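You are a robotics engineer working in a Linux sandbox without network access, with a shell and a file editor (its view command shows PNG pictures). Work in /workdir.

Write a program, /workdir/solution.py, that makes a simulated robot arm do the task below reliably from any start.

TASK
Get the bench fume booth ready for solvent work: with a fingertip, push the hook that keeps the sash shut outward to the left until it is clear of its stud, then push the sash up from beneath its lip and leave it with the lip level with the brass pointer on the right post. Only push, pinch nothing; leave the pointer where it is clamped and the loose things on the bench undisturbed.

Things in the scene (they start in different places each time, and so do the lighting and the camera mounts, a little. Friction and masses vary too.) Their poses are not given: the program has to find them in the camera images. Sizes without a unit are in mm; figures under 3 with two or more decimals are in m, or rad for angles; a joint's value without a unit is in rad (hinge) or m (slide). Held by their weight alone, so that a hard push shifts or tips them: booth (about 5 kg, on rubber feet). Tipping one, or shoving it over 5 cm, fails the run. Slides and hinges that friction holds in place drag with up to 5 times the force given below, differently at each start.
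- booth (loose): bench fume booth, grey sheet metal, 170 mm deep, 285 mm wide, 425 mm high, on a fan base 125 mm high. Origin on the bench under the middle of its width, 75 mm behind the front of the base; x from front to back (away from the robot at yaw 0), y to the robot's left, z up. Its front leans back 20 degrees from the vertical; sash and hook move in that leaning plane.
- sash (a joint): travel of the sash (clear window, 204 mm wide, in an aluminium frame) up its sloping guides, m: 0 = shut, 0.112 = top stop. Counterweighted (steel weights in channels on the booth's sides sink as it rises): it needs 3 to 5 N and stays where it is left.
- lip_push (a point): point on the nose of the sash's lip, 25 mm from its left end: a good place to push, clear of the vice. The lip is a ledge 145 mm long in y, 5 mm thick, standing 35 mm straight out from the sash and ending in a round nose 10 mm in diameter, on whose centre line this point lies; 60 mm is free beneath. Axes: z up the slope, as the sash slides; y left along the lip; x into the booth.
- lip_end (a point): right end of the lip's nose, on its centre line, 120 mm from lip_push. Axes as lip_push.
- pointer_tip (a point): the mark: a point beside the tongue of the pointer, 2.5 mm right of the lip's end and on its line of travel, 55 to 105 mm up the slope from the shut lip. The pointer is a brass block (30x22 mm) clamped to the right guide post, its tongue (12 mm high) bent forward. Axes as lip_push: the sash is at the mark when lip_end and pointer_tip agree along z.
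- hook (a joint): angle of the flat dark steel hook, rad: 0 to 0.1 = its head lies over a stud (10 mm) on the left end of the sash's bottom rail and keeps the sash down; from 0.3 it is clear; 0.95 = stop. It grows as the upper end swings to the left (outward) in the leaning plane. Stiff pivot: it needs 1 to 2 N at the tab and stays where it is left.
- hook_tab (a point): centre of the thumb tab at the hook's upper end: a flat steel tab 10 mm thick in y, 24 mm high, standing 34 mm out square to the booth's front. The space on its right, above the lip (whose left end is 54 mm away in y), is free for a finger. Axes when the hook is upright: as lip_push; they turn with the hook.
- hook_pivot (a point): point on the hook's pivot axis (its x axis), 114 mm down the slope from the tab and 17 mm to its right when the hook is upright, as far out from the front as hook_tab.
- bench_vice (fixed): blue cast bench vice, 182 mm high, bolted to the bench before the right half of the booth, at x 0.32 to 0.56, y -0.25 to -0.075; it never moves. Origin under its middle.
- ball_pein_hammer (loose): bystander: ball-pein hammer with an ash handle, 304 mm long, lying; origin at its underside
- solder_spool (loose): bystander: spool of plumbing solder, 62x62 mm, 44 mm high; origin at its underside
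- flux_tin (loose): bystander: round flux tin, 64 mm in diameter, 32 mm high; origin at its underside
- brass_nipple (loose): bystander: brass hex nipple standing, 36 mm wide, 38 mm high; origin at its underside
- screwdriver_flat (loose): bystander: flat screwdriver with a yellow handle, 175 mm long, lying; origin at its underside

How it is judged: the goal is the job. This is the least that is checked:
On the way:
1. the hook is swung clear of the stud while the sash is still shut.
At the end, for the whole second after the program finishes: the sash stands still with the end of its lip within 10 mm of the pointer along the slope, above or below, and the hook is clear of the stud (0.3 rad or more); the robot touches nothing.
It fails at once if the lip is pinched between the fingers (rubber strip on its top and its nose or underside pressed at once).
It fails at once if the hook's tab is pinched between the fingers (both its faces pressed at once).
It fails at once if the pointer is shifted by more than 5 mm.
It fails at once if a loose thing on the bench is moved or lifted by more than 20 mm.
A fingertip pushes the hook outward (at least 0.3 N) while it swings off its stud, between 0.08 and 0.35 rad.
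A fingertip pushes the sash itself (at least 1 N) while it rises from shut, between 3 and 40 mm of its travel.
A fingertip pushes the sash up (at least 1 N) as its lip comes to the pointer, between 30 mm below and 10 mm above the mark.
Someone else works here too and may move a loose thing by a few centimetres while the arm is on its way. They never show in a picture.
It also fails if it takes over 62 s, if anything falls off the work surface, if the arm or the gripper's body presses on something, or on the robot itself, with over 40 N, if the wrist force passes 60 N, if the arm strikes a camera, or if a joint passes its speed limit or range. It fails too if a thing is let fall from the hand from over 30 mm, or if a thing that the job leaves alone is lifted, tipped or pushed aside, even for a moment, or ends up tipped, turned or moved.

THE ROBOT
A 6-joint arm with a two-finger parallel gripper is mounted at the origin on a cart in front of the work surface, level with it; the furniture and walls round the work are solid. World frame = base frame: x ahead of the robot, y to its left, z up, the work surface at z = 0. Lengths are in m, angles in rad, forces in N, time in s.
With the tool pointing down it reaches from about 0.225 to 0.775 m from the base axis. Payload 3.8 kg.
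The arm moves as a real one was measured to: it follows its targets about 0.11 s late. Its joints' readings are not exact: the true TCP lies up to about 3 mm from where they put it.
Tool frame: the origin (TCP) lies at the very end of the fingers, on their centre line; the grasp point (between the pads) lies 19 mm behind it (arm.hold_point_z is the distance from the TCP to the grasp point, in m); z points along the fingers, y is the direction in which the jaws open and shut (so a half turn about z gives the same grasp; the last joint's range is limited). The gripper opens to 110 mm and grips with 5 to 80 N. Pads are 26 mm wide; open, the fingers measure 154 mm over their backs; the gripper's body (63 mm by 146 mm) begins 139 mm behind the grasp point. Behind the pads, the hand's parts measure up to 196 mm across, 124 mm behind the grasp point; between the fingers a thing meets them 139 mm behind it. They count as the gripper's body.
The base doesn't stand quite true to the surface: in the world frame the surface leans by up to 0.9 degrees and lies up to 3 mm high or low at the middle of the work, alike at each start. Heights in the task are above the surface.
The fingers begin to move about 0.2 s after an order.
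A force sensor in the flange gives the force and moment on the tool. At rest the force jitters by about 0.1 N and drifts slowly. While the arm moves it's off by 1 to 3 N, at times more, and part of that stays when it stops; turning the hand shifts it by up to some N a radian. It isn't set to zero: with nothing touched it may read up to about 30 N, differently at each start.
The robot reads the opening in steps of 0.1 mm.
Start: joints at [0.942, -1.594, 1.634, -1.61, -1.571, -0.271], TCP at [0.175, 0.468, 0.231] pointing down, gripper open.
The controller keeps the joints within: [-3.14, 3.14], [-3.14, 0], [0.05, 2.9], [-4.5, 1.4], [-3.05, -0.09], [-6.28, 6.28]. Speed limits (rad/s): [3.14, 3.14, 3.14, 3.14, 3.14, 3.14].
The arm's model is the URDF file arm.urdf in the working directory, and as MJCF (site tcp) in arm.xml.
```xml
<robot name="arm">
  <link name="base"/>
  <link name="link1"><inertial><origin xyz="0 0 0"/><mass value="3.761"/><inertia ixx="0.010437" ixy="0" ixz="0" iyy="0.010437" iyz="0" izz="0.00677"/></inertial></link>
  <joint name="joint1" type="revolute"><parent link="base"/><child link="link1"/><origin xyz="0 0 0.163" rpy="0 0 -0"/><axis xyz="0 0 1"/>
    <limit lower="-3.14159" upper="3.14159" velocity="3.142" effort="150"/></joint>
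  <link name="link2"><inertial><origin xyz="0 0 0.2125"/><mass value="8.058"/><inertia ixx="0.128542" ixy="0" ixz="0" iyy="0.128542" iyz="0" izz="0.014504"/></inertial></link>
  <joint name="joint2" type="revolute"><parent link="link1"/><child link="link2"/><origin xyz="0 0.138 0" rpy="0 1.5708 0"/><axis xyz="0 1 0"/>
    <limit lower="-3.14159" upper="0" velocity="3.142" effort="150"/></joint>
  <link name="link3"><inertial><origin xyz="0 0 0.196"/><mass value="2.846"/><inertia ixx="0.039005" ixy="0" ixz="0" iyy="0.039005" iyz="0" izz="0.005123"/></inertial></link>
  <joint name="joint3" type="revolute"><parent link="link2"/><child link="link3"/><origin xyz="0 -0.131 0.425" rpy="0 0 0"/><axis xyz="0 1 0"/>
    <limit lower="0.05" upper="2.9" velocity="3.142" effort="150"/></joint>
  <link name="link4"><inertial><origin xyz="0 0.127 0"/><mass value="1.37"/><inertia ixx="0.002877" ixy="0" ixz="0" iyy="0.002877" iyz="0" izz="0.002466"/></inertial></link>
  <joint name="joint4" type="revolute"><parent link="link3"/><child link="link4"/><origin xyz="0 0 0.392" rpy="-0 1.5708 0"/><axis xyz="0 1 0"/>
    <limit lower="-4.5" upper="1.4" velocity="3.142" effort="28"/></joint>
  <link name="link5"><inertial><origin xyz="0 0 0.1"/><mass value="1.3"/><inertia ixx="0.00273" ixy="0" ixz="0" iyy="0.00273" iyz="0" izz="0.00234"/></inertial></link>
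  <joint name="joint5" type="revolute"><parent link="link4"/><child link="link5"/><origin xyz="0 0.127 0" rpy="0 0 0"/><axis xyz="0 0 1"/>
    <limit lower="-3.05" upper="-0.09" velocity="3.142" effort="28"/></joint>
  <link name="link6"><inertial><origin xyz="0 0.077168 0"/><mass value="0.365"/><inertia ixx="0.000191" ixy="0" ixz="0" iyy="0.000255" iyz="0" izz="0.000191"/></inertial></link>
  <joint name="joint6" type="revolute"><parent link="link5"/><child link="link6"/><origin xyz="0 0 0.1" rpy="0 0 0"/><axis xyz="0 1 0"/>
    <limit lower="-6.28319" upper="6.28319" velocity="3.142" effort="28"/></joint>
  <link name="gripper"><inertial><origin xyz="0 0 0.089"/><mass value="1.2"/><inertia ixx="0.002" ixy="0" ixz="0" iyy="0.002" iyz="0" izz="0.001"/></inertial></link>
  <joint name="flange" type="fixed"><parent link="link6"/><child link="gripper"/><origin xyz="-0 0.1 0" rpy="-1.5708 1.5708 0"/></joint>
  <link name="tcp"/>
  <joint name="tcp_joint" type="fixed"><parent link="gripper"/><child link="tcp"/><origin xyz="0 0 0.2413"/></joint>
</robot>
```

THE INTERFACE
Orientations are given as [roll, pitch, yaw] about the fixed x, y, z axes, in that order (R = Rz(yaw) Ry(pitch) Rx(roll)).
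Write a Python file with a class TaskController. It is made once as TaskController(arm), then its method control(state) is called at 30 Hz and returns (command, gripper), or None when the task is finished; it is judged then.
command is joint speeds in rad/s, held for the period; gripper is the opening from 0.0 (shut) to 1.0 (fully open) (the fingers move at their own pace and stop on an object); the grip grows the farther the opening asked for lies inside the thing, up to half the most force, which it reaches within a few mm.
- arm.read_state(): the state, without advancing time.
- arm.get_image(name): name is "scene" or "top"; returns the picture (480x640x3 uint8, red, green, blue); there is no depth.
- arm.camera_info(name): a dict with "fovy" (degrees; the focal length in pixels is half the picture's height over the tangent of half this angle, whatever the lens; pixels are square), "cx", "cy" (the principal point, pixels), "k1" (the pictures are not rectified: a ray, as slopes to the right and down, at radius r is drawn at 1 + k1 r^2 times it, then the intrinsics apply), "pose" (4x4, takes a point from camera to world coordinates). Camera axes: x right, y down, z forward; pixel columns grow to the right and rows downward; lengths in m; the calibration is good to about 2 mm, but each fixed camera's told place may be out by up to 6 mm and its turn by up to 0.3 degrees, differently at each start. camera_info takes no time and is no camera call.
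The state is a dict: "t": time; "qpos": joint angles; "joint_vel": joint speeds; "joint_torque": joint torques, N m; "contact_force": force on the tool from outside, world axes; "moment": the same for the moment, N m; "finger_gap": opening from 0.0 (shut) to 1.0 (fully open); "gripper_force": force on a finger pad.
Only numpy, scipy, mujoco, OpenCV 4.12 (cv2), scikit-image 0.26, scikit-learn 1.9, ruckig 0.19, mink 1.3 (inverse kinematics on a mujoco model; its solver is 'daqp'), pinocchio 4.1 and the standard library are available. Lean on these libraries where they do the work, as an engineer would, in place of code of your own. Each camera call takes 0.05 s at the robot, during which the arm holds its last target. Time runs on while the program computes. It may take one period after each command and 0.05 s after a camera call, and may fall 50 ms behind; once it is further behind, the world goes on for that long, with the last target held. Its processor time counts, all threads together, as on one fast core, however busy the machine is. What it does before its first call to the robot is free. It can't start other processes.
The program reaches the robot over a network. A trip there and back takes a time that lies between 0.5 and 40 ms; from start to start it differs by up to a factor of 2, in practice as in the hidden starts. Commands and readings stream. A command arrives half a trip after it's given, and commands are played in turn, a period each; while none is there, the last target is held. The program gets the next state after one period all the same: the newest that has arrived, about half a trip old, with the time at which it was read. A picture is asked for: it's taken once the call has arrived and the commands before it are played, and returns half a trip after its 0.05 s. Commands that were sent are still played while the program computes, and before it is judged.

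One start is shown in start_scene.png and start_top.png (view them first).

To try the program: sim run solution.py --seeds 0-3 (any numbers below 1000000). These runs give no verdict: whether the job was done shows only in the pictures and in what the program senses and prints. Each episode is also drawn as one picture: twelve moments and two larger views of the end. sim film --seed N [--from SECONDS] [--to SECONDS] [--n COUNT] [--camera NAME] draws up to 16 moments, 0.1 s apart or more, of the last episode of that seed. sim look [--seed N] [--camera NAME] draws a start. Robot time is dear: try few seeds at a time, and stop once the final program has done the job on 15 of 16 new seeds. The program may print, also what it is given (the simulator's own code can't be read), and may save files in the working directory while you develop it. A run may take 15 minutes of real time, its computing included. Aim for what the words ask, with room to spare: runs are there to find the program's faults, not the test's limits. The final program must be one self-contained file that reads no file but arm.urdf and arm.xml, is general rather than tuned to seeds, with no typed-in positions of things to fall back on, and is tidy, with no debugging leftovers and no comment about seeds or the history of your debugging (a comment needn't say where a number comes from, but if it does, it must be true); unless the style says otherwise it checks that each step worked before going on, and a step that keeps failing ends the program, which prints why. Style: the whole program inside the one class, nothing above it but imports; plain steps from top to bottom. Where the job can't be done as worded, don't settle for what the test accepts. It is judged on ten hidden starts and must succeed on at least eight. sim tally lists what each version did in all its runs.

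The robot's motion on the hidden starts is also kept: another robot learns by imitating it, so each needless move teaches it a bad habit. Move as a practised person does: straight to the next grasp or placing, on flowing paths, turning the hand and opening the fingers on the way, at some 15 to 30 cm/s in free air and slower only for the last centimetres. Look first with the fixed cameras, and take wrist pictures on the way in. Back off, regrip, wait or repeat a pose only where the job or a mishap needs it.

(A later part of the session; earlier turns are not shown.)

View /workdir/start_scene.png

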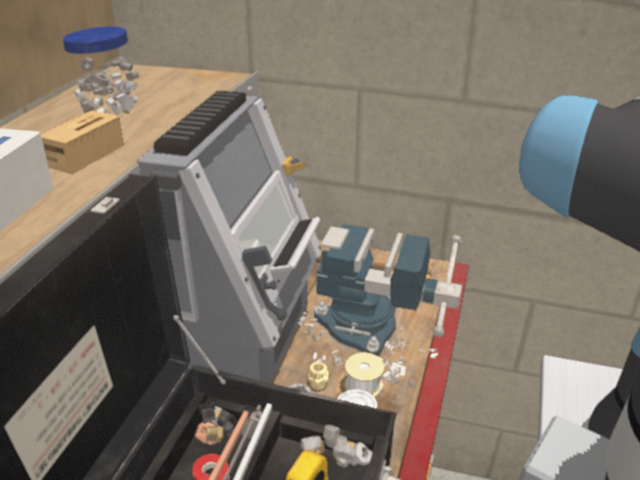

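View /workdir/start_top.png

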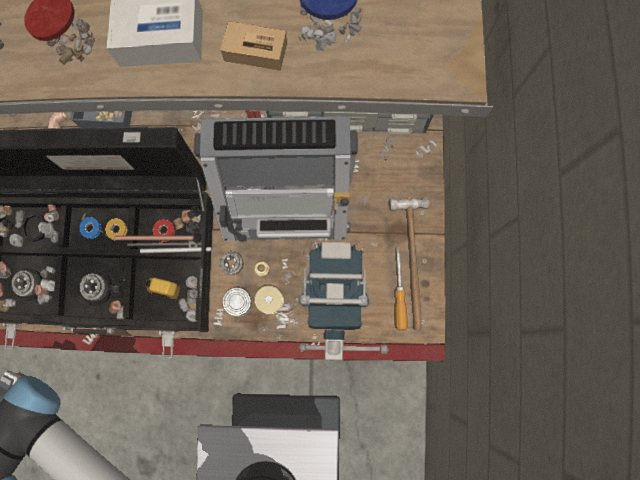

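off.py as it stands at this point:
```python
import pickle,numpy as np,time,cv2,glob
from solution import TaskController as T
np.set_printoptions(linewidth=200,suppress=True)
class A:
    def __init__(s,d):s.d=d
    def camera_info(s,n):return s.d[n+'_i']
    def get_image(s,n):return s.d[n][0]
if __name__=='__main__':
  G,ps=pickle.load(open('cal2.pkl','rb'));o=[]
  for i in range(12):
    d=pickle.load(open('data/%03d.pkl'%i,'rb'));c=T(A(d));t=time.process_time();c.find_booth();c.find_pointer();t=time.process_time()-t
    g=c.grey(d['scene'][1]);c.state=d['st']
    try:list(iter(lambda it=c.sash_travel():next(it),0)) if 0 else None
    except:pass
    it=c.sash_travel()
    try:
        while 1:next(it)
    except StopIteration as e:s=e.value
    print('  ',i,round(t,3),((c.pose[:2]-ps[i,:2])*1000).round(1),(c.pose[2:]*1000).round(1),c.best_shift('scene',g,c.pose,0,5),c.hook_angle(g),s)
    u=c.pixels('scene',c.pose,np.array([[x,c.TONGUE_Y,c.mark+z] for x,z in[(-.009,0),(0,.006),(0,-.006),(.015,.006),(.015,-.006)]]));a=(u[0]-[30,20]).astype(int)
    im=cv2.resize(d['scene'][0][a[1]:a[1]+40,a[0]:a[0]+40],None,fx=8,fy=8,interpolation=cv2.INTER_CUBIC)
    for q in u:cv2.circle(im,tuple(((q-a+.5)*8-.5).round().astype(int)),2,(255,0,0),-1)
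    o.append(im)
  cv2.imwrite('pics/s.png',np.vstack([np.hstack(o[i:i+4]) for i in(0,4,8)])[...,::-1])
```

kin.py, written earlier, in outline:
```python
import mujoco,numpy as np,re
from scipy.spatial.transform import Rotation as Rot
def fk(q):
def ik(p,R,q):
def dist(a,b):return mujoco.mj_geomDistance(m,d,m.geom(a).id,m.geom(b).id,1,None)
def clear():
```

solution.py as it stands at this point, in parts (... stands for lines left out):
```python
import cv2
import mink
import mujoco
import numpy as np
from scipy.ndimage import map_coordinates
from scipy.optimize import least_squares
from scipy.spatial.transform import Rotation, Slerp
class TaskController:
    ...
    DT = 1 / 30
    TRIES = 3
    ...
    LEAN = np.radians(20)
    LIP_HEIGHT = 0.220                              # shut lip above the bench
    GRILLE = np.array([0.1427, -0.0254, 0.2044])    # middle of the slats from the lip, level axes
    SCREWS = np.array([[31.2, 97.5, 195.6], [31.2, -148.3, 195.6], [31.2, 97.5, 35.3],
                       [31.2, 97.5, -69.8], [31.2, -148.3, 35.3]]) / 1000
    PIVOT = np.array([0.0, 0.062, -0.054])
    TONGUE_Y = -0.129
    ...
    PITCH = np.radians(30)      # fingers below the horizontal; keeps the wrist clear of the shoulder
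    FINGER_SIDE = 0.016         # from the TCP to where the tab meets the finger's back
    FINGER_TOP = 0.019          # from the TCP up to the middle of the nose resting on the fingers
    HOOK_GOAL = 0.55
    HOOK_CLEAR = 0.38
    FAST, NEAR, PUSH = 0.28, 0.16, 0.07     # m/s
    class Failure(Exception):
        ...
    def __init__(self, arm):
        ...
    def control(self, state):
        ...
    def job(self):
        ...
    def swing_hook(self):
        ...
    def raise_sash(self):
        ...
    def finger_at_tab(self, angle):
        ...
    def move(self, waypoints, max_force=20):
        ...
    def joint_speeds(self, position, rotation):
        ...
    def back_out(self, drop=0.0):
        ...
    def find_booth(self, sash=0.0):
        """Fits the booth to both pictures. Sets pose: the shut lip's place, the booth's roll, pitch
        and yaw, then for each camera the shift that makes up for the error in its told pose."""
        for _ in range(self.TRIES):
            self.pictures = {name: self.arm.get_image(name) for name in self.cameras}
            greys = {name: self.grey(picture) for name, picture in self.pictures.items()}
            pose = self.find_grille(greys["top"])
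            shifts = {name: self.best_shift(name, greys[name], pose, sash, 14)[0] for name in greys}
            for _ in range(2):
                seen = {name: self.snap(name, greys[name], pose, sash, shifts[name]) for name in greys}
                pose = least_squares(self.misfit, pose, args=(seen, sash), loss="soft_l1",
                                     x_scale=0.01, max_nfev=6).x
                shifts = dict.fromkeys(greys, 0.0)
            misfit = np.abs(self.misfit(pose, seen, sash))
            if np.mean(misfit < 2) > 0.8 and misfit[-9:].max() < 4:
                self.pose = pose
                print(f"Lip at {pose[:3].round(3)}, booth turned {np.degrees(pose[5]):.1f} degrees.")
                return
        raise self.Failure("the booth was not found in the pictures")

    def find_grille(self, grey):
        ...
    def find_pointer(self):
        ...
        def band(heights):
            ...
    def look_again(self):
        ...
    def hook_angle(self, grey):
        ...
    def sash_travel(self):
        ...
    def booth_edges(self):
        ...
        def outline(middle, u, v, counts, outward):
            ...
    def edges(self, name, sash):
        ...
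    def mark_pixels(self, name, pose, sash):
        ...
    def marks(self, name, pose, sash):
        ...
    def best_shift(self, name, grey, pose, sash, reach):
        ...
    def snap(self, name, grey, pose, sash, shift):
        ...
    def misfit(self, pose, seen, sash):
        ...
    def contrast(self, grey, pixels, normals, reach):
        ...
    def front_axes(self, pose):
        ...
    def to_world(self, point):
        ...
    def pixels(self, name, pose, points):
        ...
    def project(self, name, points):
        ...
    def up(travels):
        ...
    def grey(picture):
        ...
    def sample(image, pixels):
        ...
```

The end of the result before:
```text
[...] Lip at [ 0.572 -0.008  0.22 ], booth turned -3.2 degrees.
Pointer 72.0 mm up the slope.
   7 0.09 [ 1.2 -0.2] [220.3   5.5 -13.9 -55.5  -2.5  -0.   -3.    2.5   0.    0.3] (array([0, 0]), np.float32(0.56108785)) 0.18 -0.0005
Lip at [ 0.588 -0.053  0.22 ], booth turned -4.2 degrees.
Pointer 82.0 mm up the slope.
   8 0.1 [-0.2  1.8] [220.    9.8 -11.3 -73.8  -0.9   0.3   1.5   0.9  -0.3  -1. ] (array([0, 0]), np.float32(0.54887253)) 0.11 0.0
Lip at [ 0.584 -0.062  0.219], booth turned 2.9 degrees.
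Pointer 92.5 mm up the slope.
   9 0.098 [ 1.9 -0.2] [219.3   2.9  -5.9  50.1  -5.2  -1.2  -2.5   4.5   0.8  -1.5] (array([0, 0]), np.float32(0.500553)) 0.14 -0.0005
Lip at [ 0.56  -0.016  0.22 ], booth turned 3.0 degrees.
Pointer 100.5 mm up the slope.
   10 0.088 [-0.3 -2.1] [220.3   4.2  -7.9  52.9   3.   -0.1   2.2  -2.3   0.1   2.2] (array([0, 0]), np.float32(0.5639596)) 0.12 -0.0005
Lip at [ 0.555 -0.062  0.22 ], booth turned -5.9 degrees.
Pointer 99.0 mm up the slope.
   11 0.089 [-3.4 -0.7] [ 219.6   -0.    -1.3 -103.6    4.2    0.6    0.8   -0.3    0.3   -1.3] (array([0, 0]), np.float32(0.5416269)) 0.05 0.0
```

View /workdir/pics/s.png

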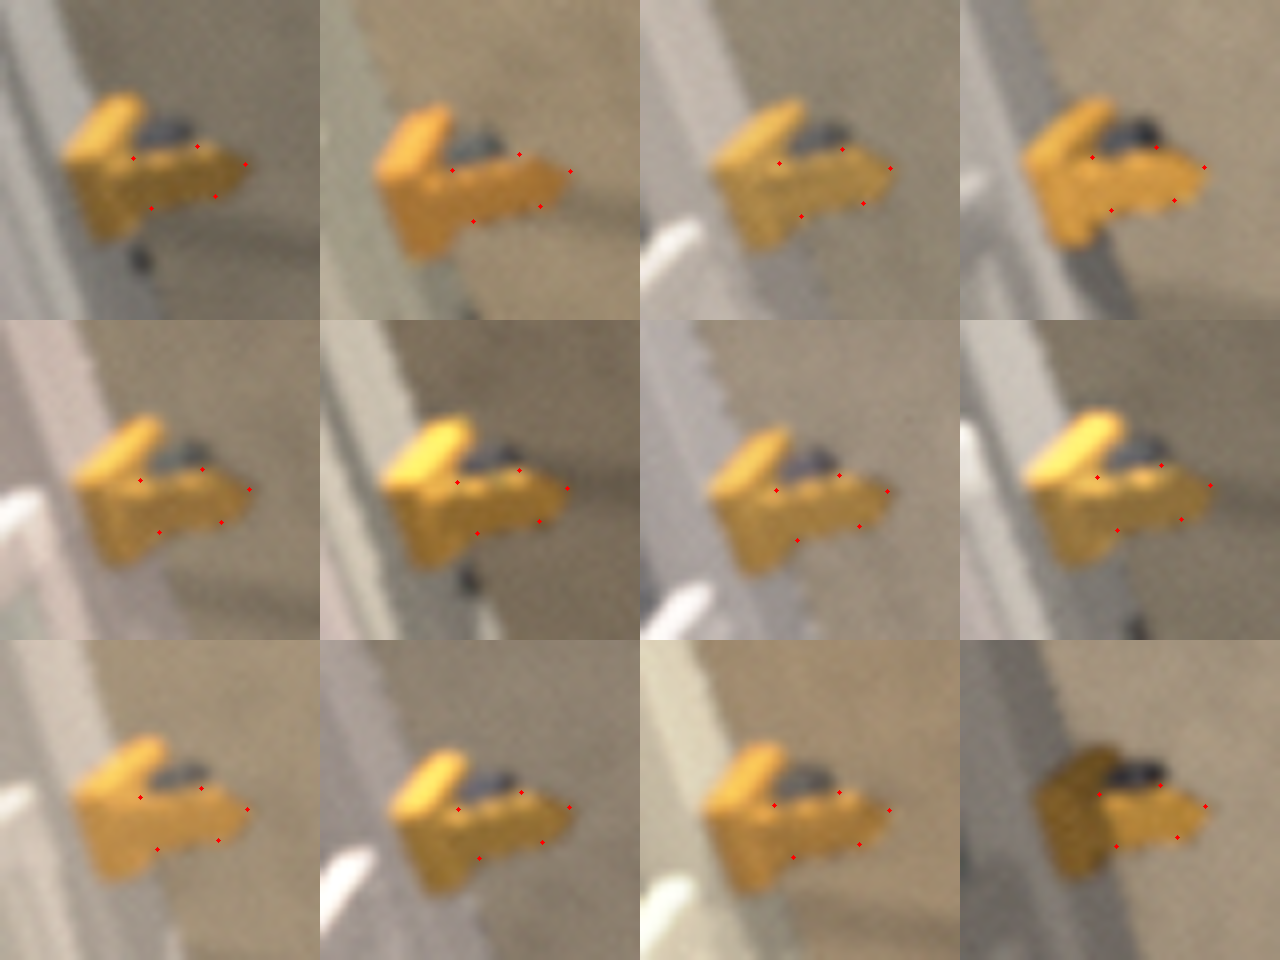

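```bash
cd /workdir; sed -i 's/x_scale=0.01, max_nfev=6/x_scale="jac", max_nfev=12/' solution.py; OMP_NUM_THREADS=1 python3 off.py | grep '^  ' | cut -c1-110; mkdir -p logs; cat > wrap.txt <<'E'

Base=TaskController
import pickle
class Rec:
    def __init__(s,a,o):s.a=a;s.o=o;s.im=[]
    def camera_info(s,n):return s.a.camera_info(n)
    def get_image(s,n):
        i=s.a.get_image(n);s.im.append((n,s.o.state['t'],i));return i
class TaskController(Base):
    def __init__(s,arm):
        s.log=[];super().__init__(Rec(arm,s))
    def control(s,st):
        r=super().control(st);s.log.append((st,s.config.q.copy(),None if r is None else r[0]))
        if r is None:
            s.arm.get_image('scene');s.arm.get_image('top')
            n='logs/%d.pkl'%(s.cameras['top']['pose'][0,3]*1e6)
            pickle.dump(dict(log=s.log,im=s.arm.im,cams=s.cameras,pose=s.pose,mark=s.mark),open(n,'wb'));print(n)
        return r
E
cat solution.py wrap.txt > dbg.py; sim run dbg.py --seeds 0
```

```text
   0 0.081 [ 0.9 -2.2] [220.1   3.3 -13.8  16.    0.9   2.8   1.3  -0.9  -2.8   0.9] (array([0, 0]), np.float3
   1 0.068 [-0.2  2. ] [219.8   7.9 -11.6  89.8   3.7  -3.1  -4.1  -3.7   3.1  -0.1] (array([0, 0]), np.float3
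   2 0.073 [-1.6  0.4] [ 220.     6.8   -8.4 -101.5   -4.9   -1.2   -0.7    4.9    1.2    0. ] (array([0, 0]),
   3 0.07 [0.7 0.7] [219.9   7.4 -12.  -82.9  -3.1   1.5  -7.2   3.1  -1.5   2.8] (array([0, 0]), np.float32(0
   4 0.099 [-0.3 -0.6] [219.9   7.   -6.1 -86.5   2.5  -1.2   2.5  -2.5   1.2  -6.6] (array([0, 0]), np.float3
   5 0.094 [ 0.6 -0.2] [219.9   7.   -9.1 -43.4   3.   -0.2   2.2  -3.    0.2  -5.2] (array([0, 0]), np.float3
   6 0.094 [ 0.3 -2.2] [220.2   3.4 -11.5 -24.    2.6   0.8   2.1  -2.6  -0.8   1.7] (array([0, 0]), np.float3
   7 0.097 [ 1.2 -0. ] [219.9   6.  -13.9 -55.4  -2.6   0.1  -2.5   2.6  -0.1   0.4] (array([0, 0]), np.float3
   8 0.089 [-0.3  2. ] [220.   10.3 -11.3 -73.3  -1.    0.5   1.6   1.   -0.5  -0.9] (array([0, 0]), np.float3
   9 0.081 [1. 0.] [219.9   7.8 -10.7  52.8  -4.9  -1.   -2.4   4.9   1.    0.1] (array([0, 0]), np.float32(0.
   10 0.084 [-0.  -1.7] [220.2   5.  -10.1  53.8   2.5   0.2   2.6  -2.5  -0.2   0.9] (array([0, 0]), np.float
   11 0.09 [-1.8  0.2] [219.9   4.9  -7.3 -95.4   1.9   0.8   1.2  -1.9  -0.8  -2.6] (array([0, 0]), np.float3
seed 0: ran (10.32 s)
  peaks (forces smoothed over 0.04 s; joint_speed as a share of its limit): {'wrist_N': 4.79, 'joint_speed': 0.34}
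  printed:
    Lip at [ 0.575 -0.049  0.22 ], booth turned -5.8 degrees.
    Pointer 97.0 mm up the slope.
    Hook at 0.50 rad.
    Lip -0.5 mm from the pointer.
    Done.
    logs/358974.pkl
seed 0 drawn, picture: /workdir/pics/film_13_0.png
1 run
```

View /workdir/pics/film_13_0.png

```bash
cd /workdir; cat > ana.py <<'E'
import sys,pickle,numpy as np,cv2
from kin import fk,clear
from off import T,A
np.set_printoptions(linewidth=200,suppress=True)
L=pickle.load(open(sys.argv[1],'rb'));c=T(A({n+'_i':v for n,v in L['cams'].items()}));c.pose=L['pose'];R=c.front_axes(c.pose)
f0=L['log'][0][0]['contact_force'];pp=None
for i,(s,q,v) in enumerate(L['log']):
    p=fk(s['qpos'])[0];cl=clear();pc=fk(q)[0]
    if pp is not None and i%3==0:print('%.2f'%s['t'],((p-c.pose[:3])@R*1000).round(1),((pc-p)@R*1000).round(1),'v %.2f'%(np.linalg.norm(p-pp[0])/max(1e-3,s['t']-pp[1])),((s['contact_force']-f0)@R).round(1),round(s['finger_gap'],2),cl[0][0],cl[1][0])
    pp=p,s['t']
print([(n,round(t,2)) for n,t,_ in L['im']])
S=[cv2.resize(i[110:350,160:400],None,fx=3.5,fy=3.5,interpolation=cv2.INTER_CUBIC) for n,t,i in L['im'] if n=='scene'][1:4]+[cv2.resize(L['im'][-1][2][90:330,150:390],None,fx=3.5,fy=3.5,interpolation=cv2.INTER_CUBIC)]
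cv2.imwrite('pics/s.png',np.vstack([np.hstack(S[:2]),np.hstack(S[2:])])[...,::-1])
E
python3 ana.py logs/358974.pkl
```

View /workdir/pics/s.png

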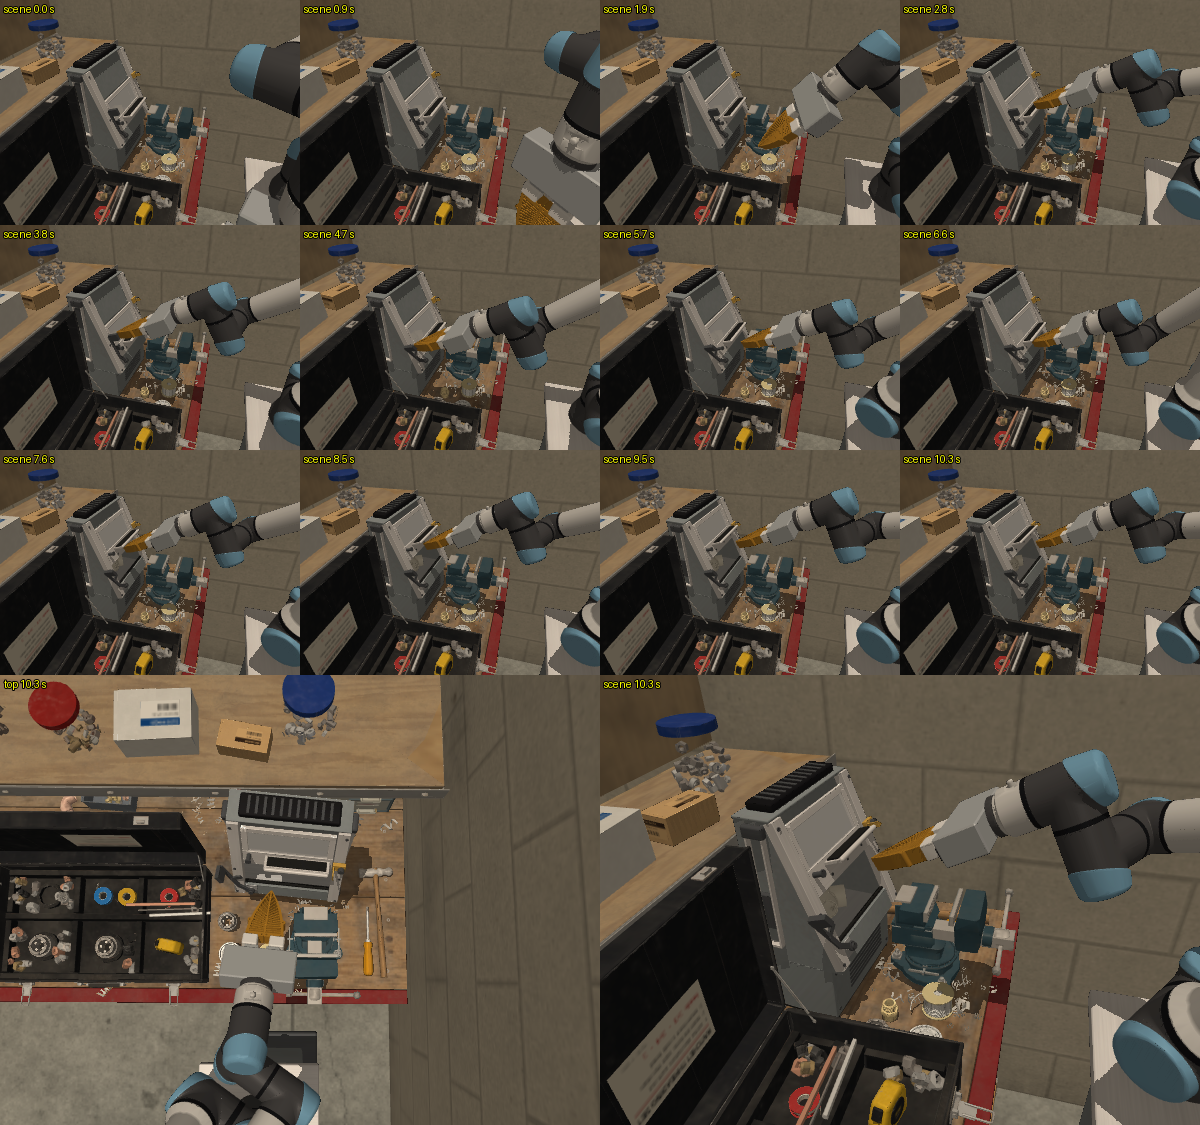

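```text
0.23 [-426.5  474.4 -143.6] [ 1.2 -1.4  0.6] v 0.00 [-0.   0.  -0.2] 1.0 0.083 0.166
0.33 [-426.   473.9 -143.4] [ 6.4 -7.3  3.3] v 0.01 [-0.6  0.5 -0.3] 1.0 0.083 0.165
0.43 [-422.9  470.4 -141.8] [ 15.1 -17.3   8. ] v 0.07 [-0.9  1.2 -0.4] 0.85 0.083 0.163
0.53 [-414.7  461.2 -137.5] [ 23.1 -26.6  12.2] v 0.16 [-0.4  2.2 -1.2] 0.5 0.083 0.156
0.63 [-401.1  445.9 -130.4] [ 27.  -31.2  14.2] v 0.24 [-0.2  1.5 -0.1] 0.13 0.083 0.146
0.73 [-384.6  427.2 -121.6] [ 28.  -32.3  14.5] v 0.27 [ 0.3 -0.1  0.7] 0.02 0.083 0.134
0.83 [-367.3  407.5 -112.5] [ 28.2 -32.5  14.6] v 0.28 [-0.1 -0.6  1.9] 0.0 0.083 0.124
0.93 [-349.9  387.6 -103.4] [ 28.2 -32.5  14.6] v 0.28 [ 1.7 -0.6  1.2] 0.0 0.083 0.115
1.03 [-332.4  367.7  -94.3] [ 28.2 -32.5  14.6] v 0.28 [1.6 0.2 3.7] 0.0 0.083 0.108
1.13 [-314.9  347.9  -85.2] [ 28.2 -32.6  14.6] v 0.28 [ 2.5 -0.   3.3] 0.0 0.083 0.0
1.23 [-297.5  328.   -76.1] [ 28.2 -32.6  14.6] v 0.28 [ 2.3 -1.   3.7] 0.0 0.083 0.098
1.33 [-280.   308.2  -67. ] [ 28.2 -32.6  14.6] v 0.28 [ 1.6 -1.3  4.1] 0.0 0.083 0.095
1.43 [-262.5  288.3  -57.9] [ 28.2 -32.6  14.7] v 0.28 [ 3.  -2.5  5.2] 0.0 0.083 0.092
1.53 [-245.   268.4  -48.8] [ 28.2 -32.6  14.7] v 0.28 [ 2.  -1.8  5.2] 0.0 0.083 0.09
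1.63 [-227.5  248.6  -39.7] [ 28.2 -32.7  14.7] v 0.28 [ 2.7 -2.8  7.3] 0.0 0.083 0.09
1.73 [-210.   228.7  -30.6] [ 28.1 -32.7  14.8] v 0.28 [ 3.6 -2.4  6.9] 0.0 0.082 0.092
1.83 [-192.5  208.9  -21.5] [ 28.1 -32.7  14.8] v 0.28 [ 2.8 -3.4  7.2] 0.0 0.082 0.094
1.93 [-175.   189.   -12.3] [ 28.1 -32.7  14.7] v 0.28 [ 3.5 -3.8  8.6] 0.0 0.082 0.097
2.03 [-157.5  169.1   -3.2] [ 28.  -32.7  14.7] v 0.28 [ 3.4 -4.1  8.7] 0.0 0.081 0.099
2.13 [-140.   149.1    6. ] [ 28.  -32.6  14.7] v 0.28 [ 2.3 -4.9  9. ] 0.0 0.08 0.102
2.23 [-122.5  129.2   15.2] [ 28.  -32.6  14.6] v 0.28 [ 2.1 -5.2  9.2] 0.0 0.08 0.105
2.33 [-105.   109.2   24.3] [ 27.7 -32.2  14.4] v 0.28 [ 2.6 -5.1  9.4] 0.0 0.079 0.111
2.43 [-87.7  89.4  33.4] [ 25. -29.  13.] v 0.28 [ 2.5 -6.8  9.4] 0.0 0.079 0.122
2.53 [-71.6  70.9  41.7] [ 17.9 -20.7   9.4] v 0.24 [ 0.4 -8.4 10. ] 0.0 0.078 0.121
2.63 [-59.4  56.8  47.8] [  9.  -10.3   5. ] v 0.17 [ 2.5 -8.7 10.4] 0.0 0.078 0.113
2.73 [-52.7  49.1  51.1] [ 2.7 -3.1  1.9] v 0.08 [ 2.5 -8.5  9.7] 0.0 0.078 0.109
2.91 [-50.1  46.1  52.7] [ 1.8 -0.1  0.3] v 0.01 [ 1.6 -8.6 10.5] 0.0 0.078 0.108
3.01 [-49.4  46.1  53. ] [ 9.5 -0.1  0. ] v 0.01 [ 0.6 -8.5 10.5] 0.0 0.078 0.108
3.11 [-44.8  46.   53.3] [16.8 -0.  -0.3] v 0.07 [ 1.  -7.6 10.5] 0.0 0.078 0.106
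3.21 [-35.1  45.9  53.3] [19.1  0.1 -0.3] v 0.11 [ 0.9 -8.9 10.2] 0.0 0.078 0.103
3.31 [-23.5  45.9  53.2] [19.5  0.1 -0.2] v 0.12 [ 1.8 -8.8 10.1] 0.0 0.078 0.099
3.41 [-11.5  46.   53.1] [17.8  1.  -0.1] v 0.12 [ 0.6 -8.7 10.3] 0.0 0.077 0.097
3.51 [-0.1 46.3 53. ] [10.   5.6 -0. ] v 0.11 [ 2.4 -8.4 10.1] 0.0 0.077 0.095
3.61 [ 7.3 48.9 52.8] [ 2.7  9.9 -0.2] v 0.07 [ 2.4 -9.1  9.4] 0.0 0.077 0.097
3.71 [ 9.6 54.6 52.6] [ 0.4 11.1 -1.1] v 0.07 [ 1.8 -9.1 10.3] 0.0 0.077 0.1
3.81 [10.  61.4 52.1] [ 0.  11.1 -2.1] v 0.07 [ 1.9 -9.1 10.2] 0.0 0.077 0.104
3.91 [10.  68.2 50.9] [-0.  10.9 -3. ] v 0.07 [ 2.1 -8.4 10.4] 0.0 0.078 0.107
4.01 [10.  74.7 49.4] [-0.  11.1 -3.9] v 0.06 [  0.8 -11.2  11.8] 0.0 0.078 0.111
4.11 [10.  81.2 47.4] [ 0.  10.8 -4.9] v 0.07 [  0.3 -11.6  12.7] 0.0 0.078 0.114
4.21 [10.  87.7 44.8] [ 0.  10.5 -5.6] v 0.07 [  0.1 -11.4  12.7] 0.0 0.078 0.108
4.31 [10.  94.  41.8] [ 0.  10.1 -6.4] v 0.07 [  0.  -11.4  12. ] 0.0 0.078 0.102
4.41 [ 10.  100.   38.3] [ 0.   8.4 -5.8] v 0.07 [ -0.8 -10.8  12.3] 0.0 0.078 0.0
4.51 [ 10.  105.3  34.8] [-1.5  3.3 -3.3] v 0.06 [ -0.3 -11.   12.4] 0.0 0.078 0.091
4.61 [  9.4 108.   32.6] [-8.3 -3.7 -1.9] v 0.03 [  1.1 -10.6  11.8] 0.0 0.078 0.088
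4.71 [  5.4 106.6  31.1] [-14.5  -8.4  -1.5] v 0.06 [ 2.3 -8.  10.9] 0.0 0.078 0.088
4.81 [ -3.  101.8  30.2] [-16.1  -9.8  -1.8] v 0.11 [ 1.8 -8.6 10.3] 0.0 0.078 0.092
4.91 [-12.9  95.8  29.2] [-12.9 -12.5  -4.7] v 0.12 [ 2.3 -8.2 10.7] 0.0 0.078 0.096
5.01 [-21.6  88.7  27.2] [ -5.4 -17.8 -10.6] v 0.11 [ 1.3 -7.9 11.1] 0.0 0.078 0.0
5.11 [-25.9  78.4  21.6] [ -1.1 -20.8 -14. ] v 0.14 [ 0.5 -8.1 10.4] 0.0 0.077 0.101
5.21 [-26.8  65.8  13.2] [ -0.2 -21.5 -14.5] v 0.16 [ 1.7 -8.8 10.4] 0.0 0.076 0.087
5.31 [-26.9  52.5   4.2] [ -0.1 -21.5 -14.5] v 0.16 [ 2.5 -8.6 10. ] 0.0 0.075 0.072
5.41 [-26.9  39.2  -4.7] [ -0.1 -21.5 -14.4] v 0.16 [ 1.4 -7.7 10. ] 0.0 0.074 0.056
5.51 [-26.9  25.9 -13.6] [ -0.1 -20.2 -13.5] v 0.16 [ 1.4 -8.7 10.7] 0.0 0.073 0.041
5.61 [-26.9  13.1 -22.3] [ -0.1 -12.7  -8.4] v 0.15 [ 1.4 -8.3 10.6] 0.0 0.072 0.026
5.71 [-26.9   3.8 -28.6] [ 0.  -3.8 -2.4] v 0.09 [ 2.1 -9.9 10.3] 0.0 0.071 0.015
5.88 [-27.    0.  -30.9] [ 3.1 -0.  -0.1] v 0.00 [ 1.5 -8.1 10.7] 0.0 0.071 0.011
5.98 [-25.8  -0.  -30.9] [10.4  0.  -0.1] v 0.02 [ 0.6 -7.9 10.8] 0.0 0.071 0.0
6.08 [-20.4  -0.1 -30.7] [15.   0.1 -0.3] v 0.07 [ 0.9 -7.6 10. ] 0.0 0.07 0.009
6.18 [-11.5  -0.1 -30.8] [16.1  0.1 -0.2] v 0.09 [ 1.  -8.5 10.9] 0.0 0.07 0.0
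6.28 [ -1.6  -0.1 -30.9] [13.7  0.1  1.2] v 0.10 [ 0.7 -8.4 10. ] 0.0 0.069 0.006
6.38 [  7.4  -0.1 -30.6] [6.6 0.1 4.9] v 0.08 [ 2.  -8.6 10.2] 0.0 0.068 0.005
6.48 [ 12.5  -0.  -28.3] [1.5 0.  7.7] v 0.05 [ 1.6 -8.5 10. ] 0.0 0.068 0.005
6.58 [ 13.8   0.  -23.9] [ 0.2 -0.   8.9] v 0.05 [ 1.5 -8.4 10.2] 0.0 0.069 0.007
6.68 [ 14.   -0.  -18.8] [-0.   0.  11.6] v 0.05 [ 2.5 -8.2  5.1] 0.0 0.069 0.011
6.78 [ 14.1   0.  -13. ] [-0.1 -0.  14.8] v 0.07 [ 1.1 -8.6  5.1] 0.0 0.07 0.017
6.88 [14.1 -0.  -4.7] [-0.1  0.  15.5] v 0.09 [ 1.5 -8.2  6.3] 0.0 0.071 0.024
6.98 [14.1 -0.   4.3] [-0.1  0.  15.5] v 0.09 [ 1.3 -8.4  5.9] 0.0 0.072 0.033
7.08 [14.1 -0.  13.3] [-0.1  0.  15.5] v 0.09 [ 1.8 -8.5  5.9] 0.0 0.073 0.042
7.18 [14.1 -0.  22.3] [-0.1  0.  15.5] v 0.09 [ 1.3 -8.2  6. ] 0.0 0.074 0.051
7.28 [14.1 -0.1 31.2] [-0.1  0.1 15.6] v 0.09 [ 2.1 -8.7  5.8] 0.0 0.074 0.059
7.38 [14.1 -0.1 40.2] [-0.1  0.1 15.6] v 0.09 [ 1.9 -9.   6. ] 0.0 0.075 0.068
7.48 [14.1 -0.1 49.2] [-0.1  0.1 15.1] v 0.09 [ 2.1 -8.5  5.8] 0.0 0.075 0.077
7.58 [14.1 -0.1 58.1] [-0.1  0.1 12.3] v 0.09 [ 2.6 -8.7  6. ] 0.0 0.076 0.0
7.68 [14.1 -0.1 65.8] [-0.1  0.1  8.8] v 0.07 [ 1.5 -9.   6.7] 0.0 0.076 0.094
7.78 [14.1 -0.1 71. ] [-0.1  0.1  6.4] v 0.05 [ 2.5 -8.4  6.1] 0.0 0.076 0.099
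7.88 [14.1 -0.1 74.8] [-0.1  0.1  3.2] v 0.03 [ 2.  -9.2  7.3] 0.0 0.077 0.102
7.98 [14.1 -0.1 76.8] [-0.1  0.1  1.2] v 0.01 [ 2.2 -9.3  6.8] 0.0 0.077 0.104
8.17 [14.1 -0.1 77.2] [-0.1  0.1  0.4] v 0.00 [ 2.  -8.9  6.7] 0.0 0.077 0.105
8.27 [14.1 -0.1 77.2] [-0.9  0.1 -3.2] v 0.00 [ 2.  -8.6  7.4] 0.0 0.077 0.105
8.37 [13.8 -0.  75.9] [-8.5  0.  -5.5] v 0.02 [ 2.2 -8.8 10.9] 0.0 0.077 0.104
8.47 [10.  -0.  72.2] [-20.    0.   -2.2] v 0.07 [ 2.8 -8.6 10.2] 0.0 0.076 0.1
8.57 [-1.1 -0.1 70.1] [-24.9   0.1  -0.1] v 0.13 [ 3.  -8.5 10. ] 0.0 0.076 0.097
8.67 [-16.2  -0.1  70. ] [-23.6   0.1  -0. ] v 0.16 [ 2.  -9.   9.8] 0.0 0.077 0.099
8.77 [-31.3  -0.1  70.2] [-13.5   0.1  -0.2] v 0.14 [ 1.9 -8.4 10.5] 0.0 0.076 0.104
8.87 [-41.3  -0.1  70.4] [-3.7  0.1 -0.4] v 0.07 [ 0.4 -8.3 10.1] 0.0 0.076 0.107
[('scene', 0.0), ('top', 0.0), ('scene', 2.77), ('scene', 5.71), ('scene', 8.05), ('scene', 8.87), ('top', 8.87)]
```

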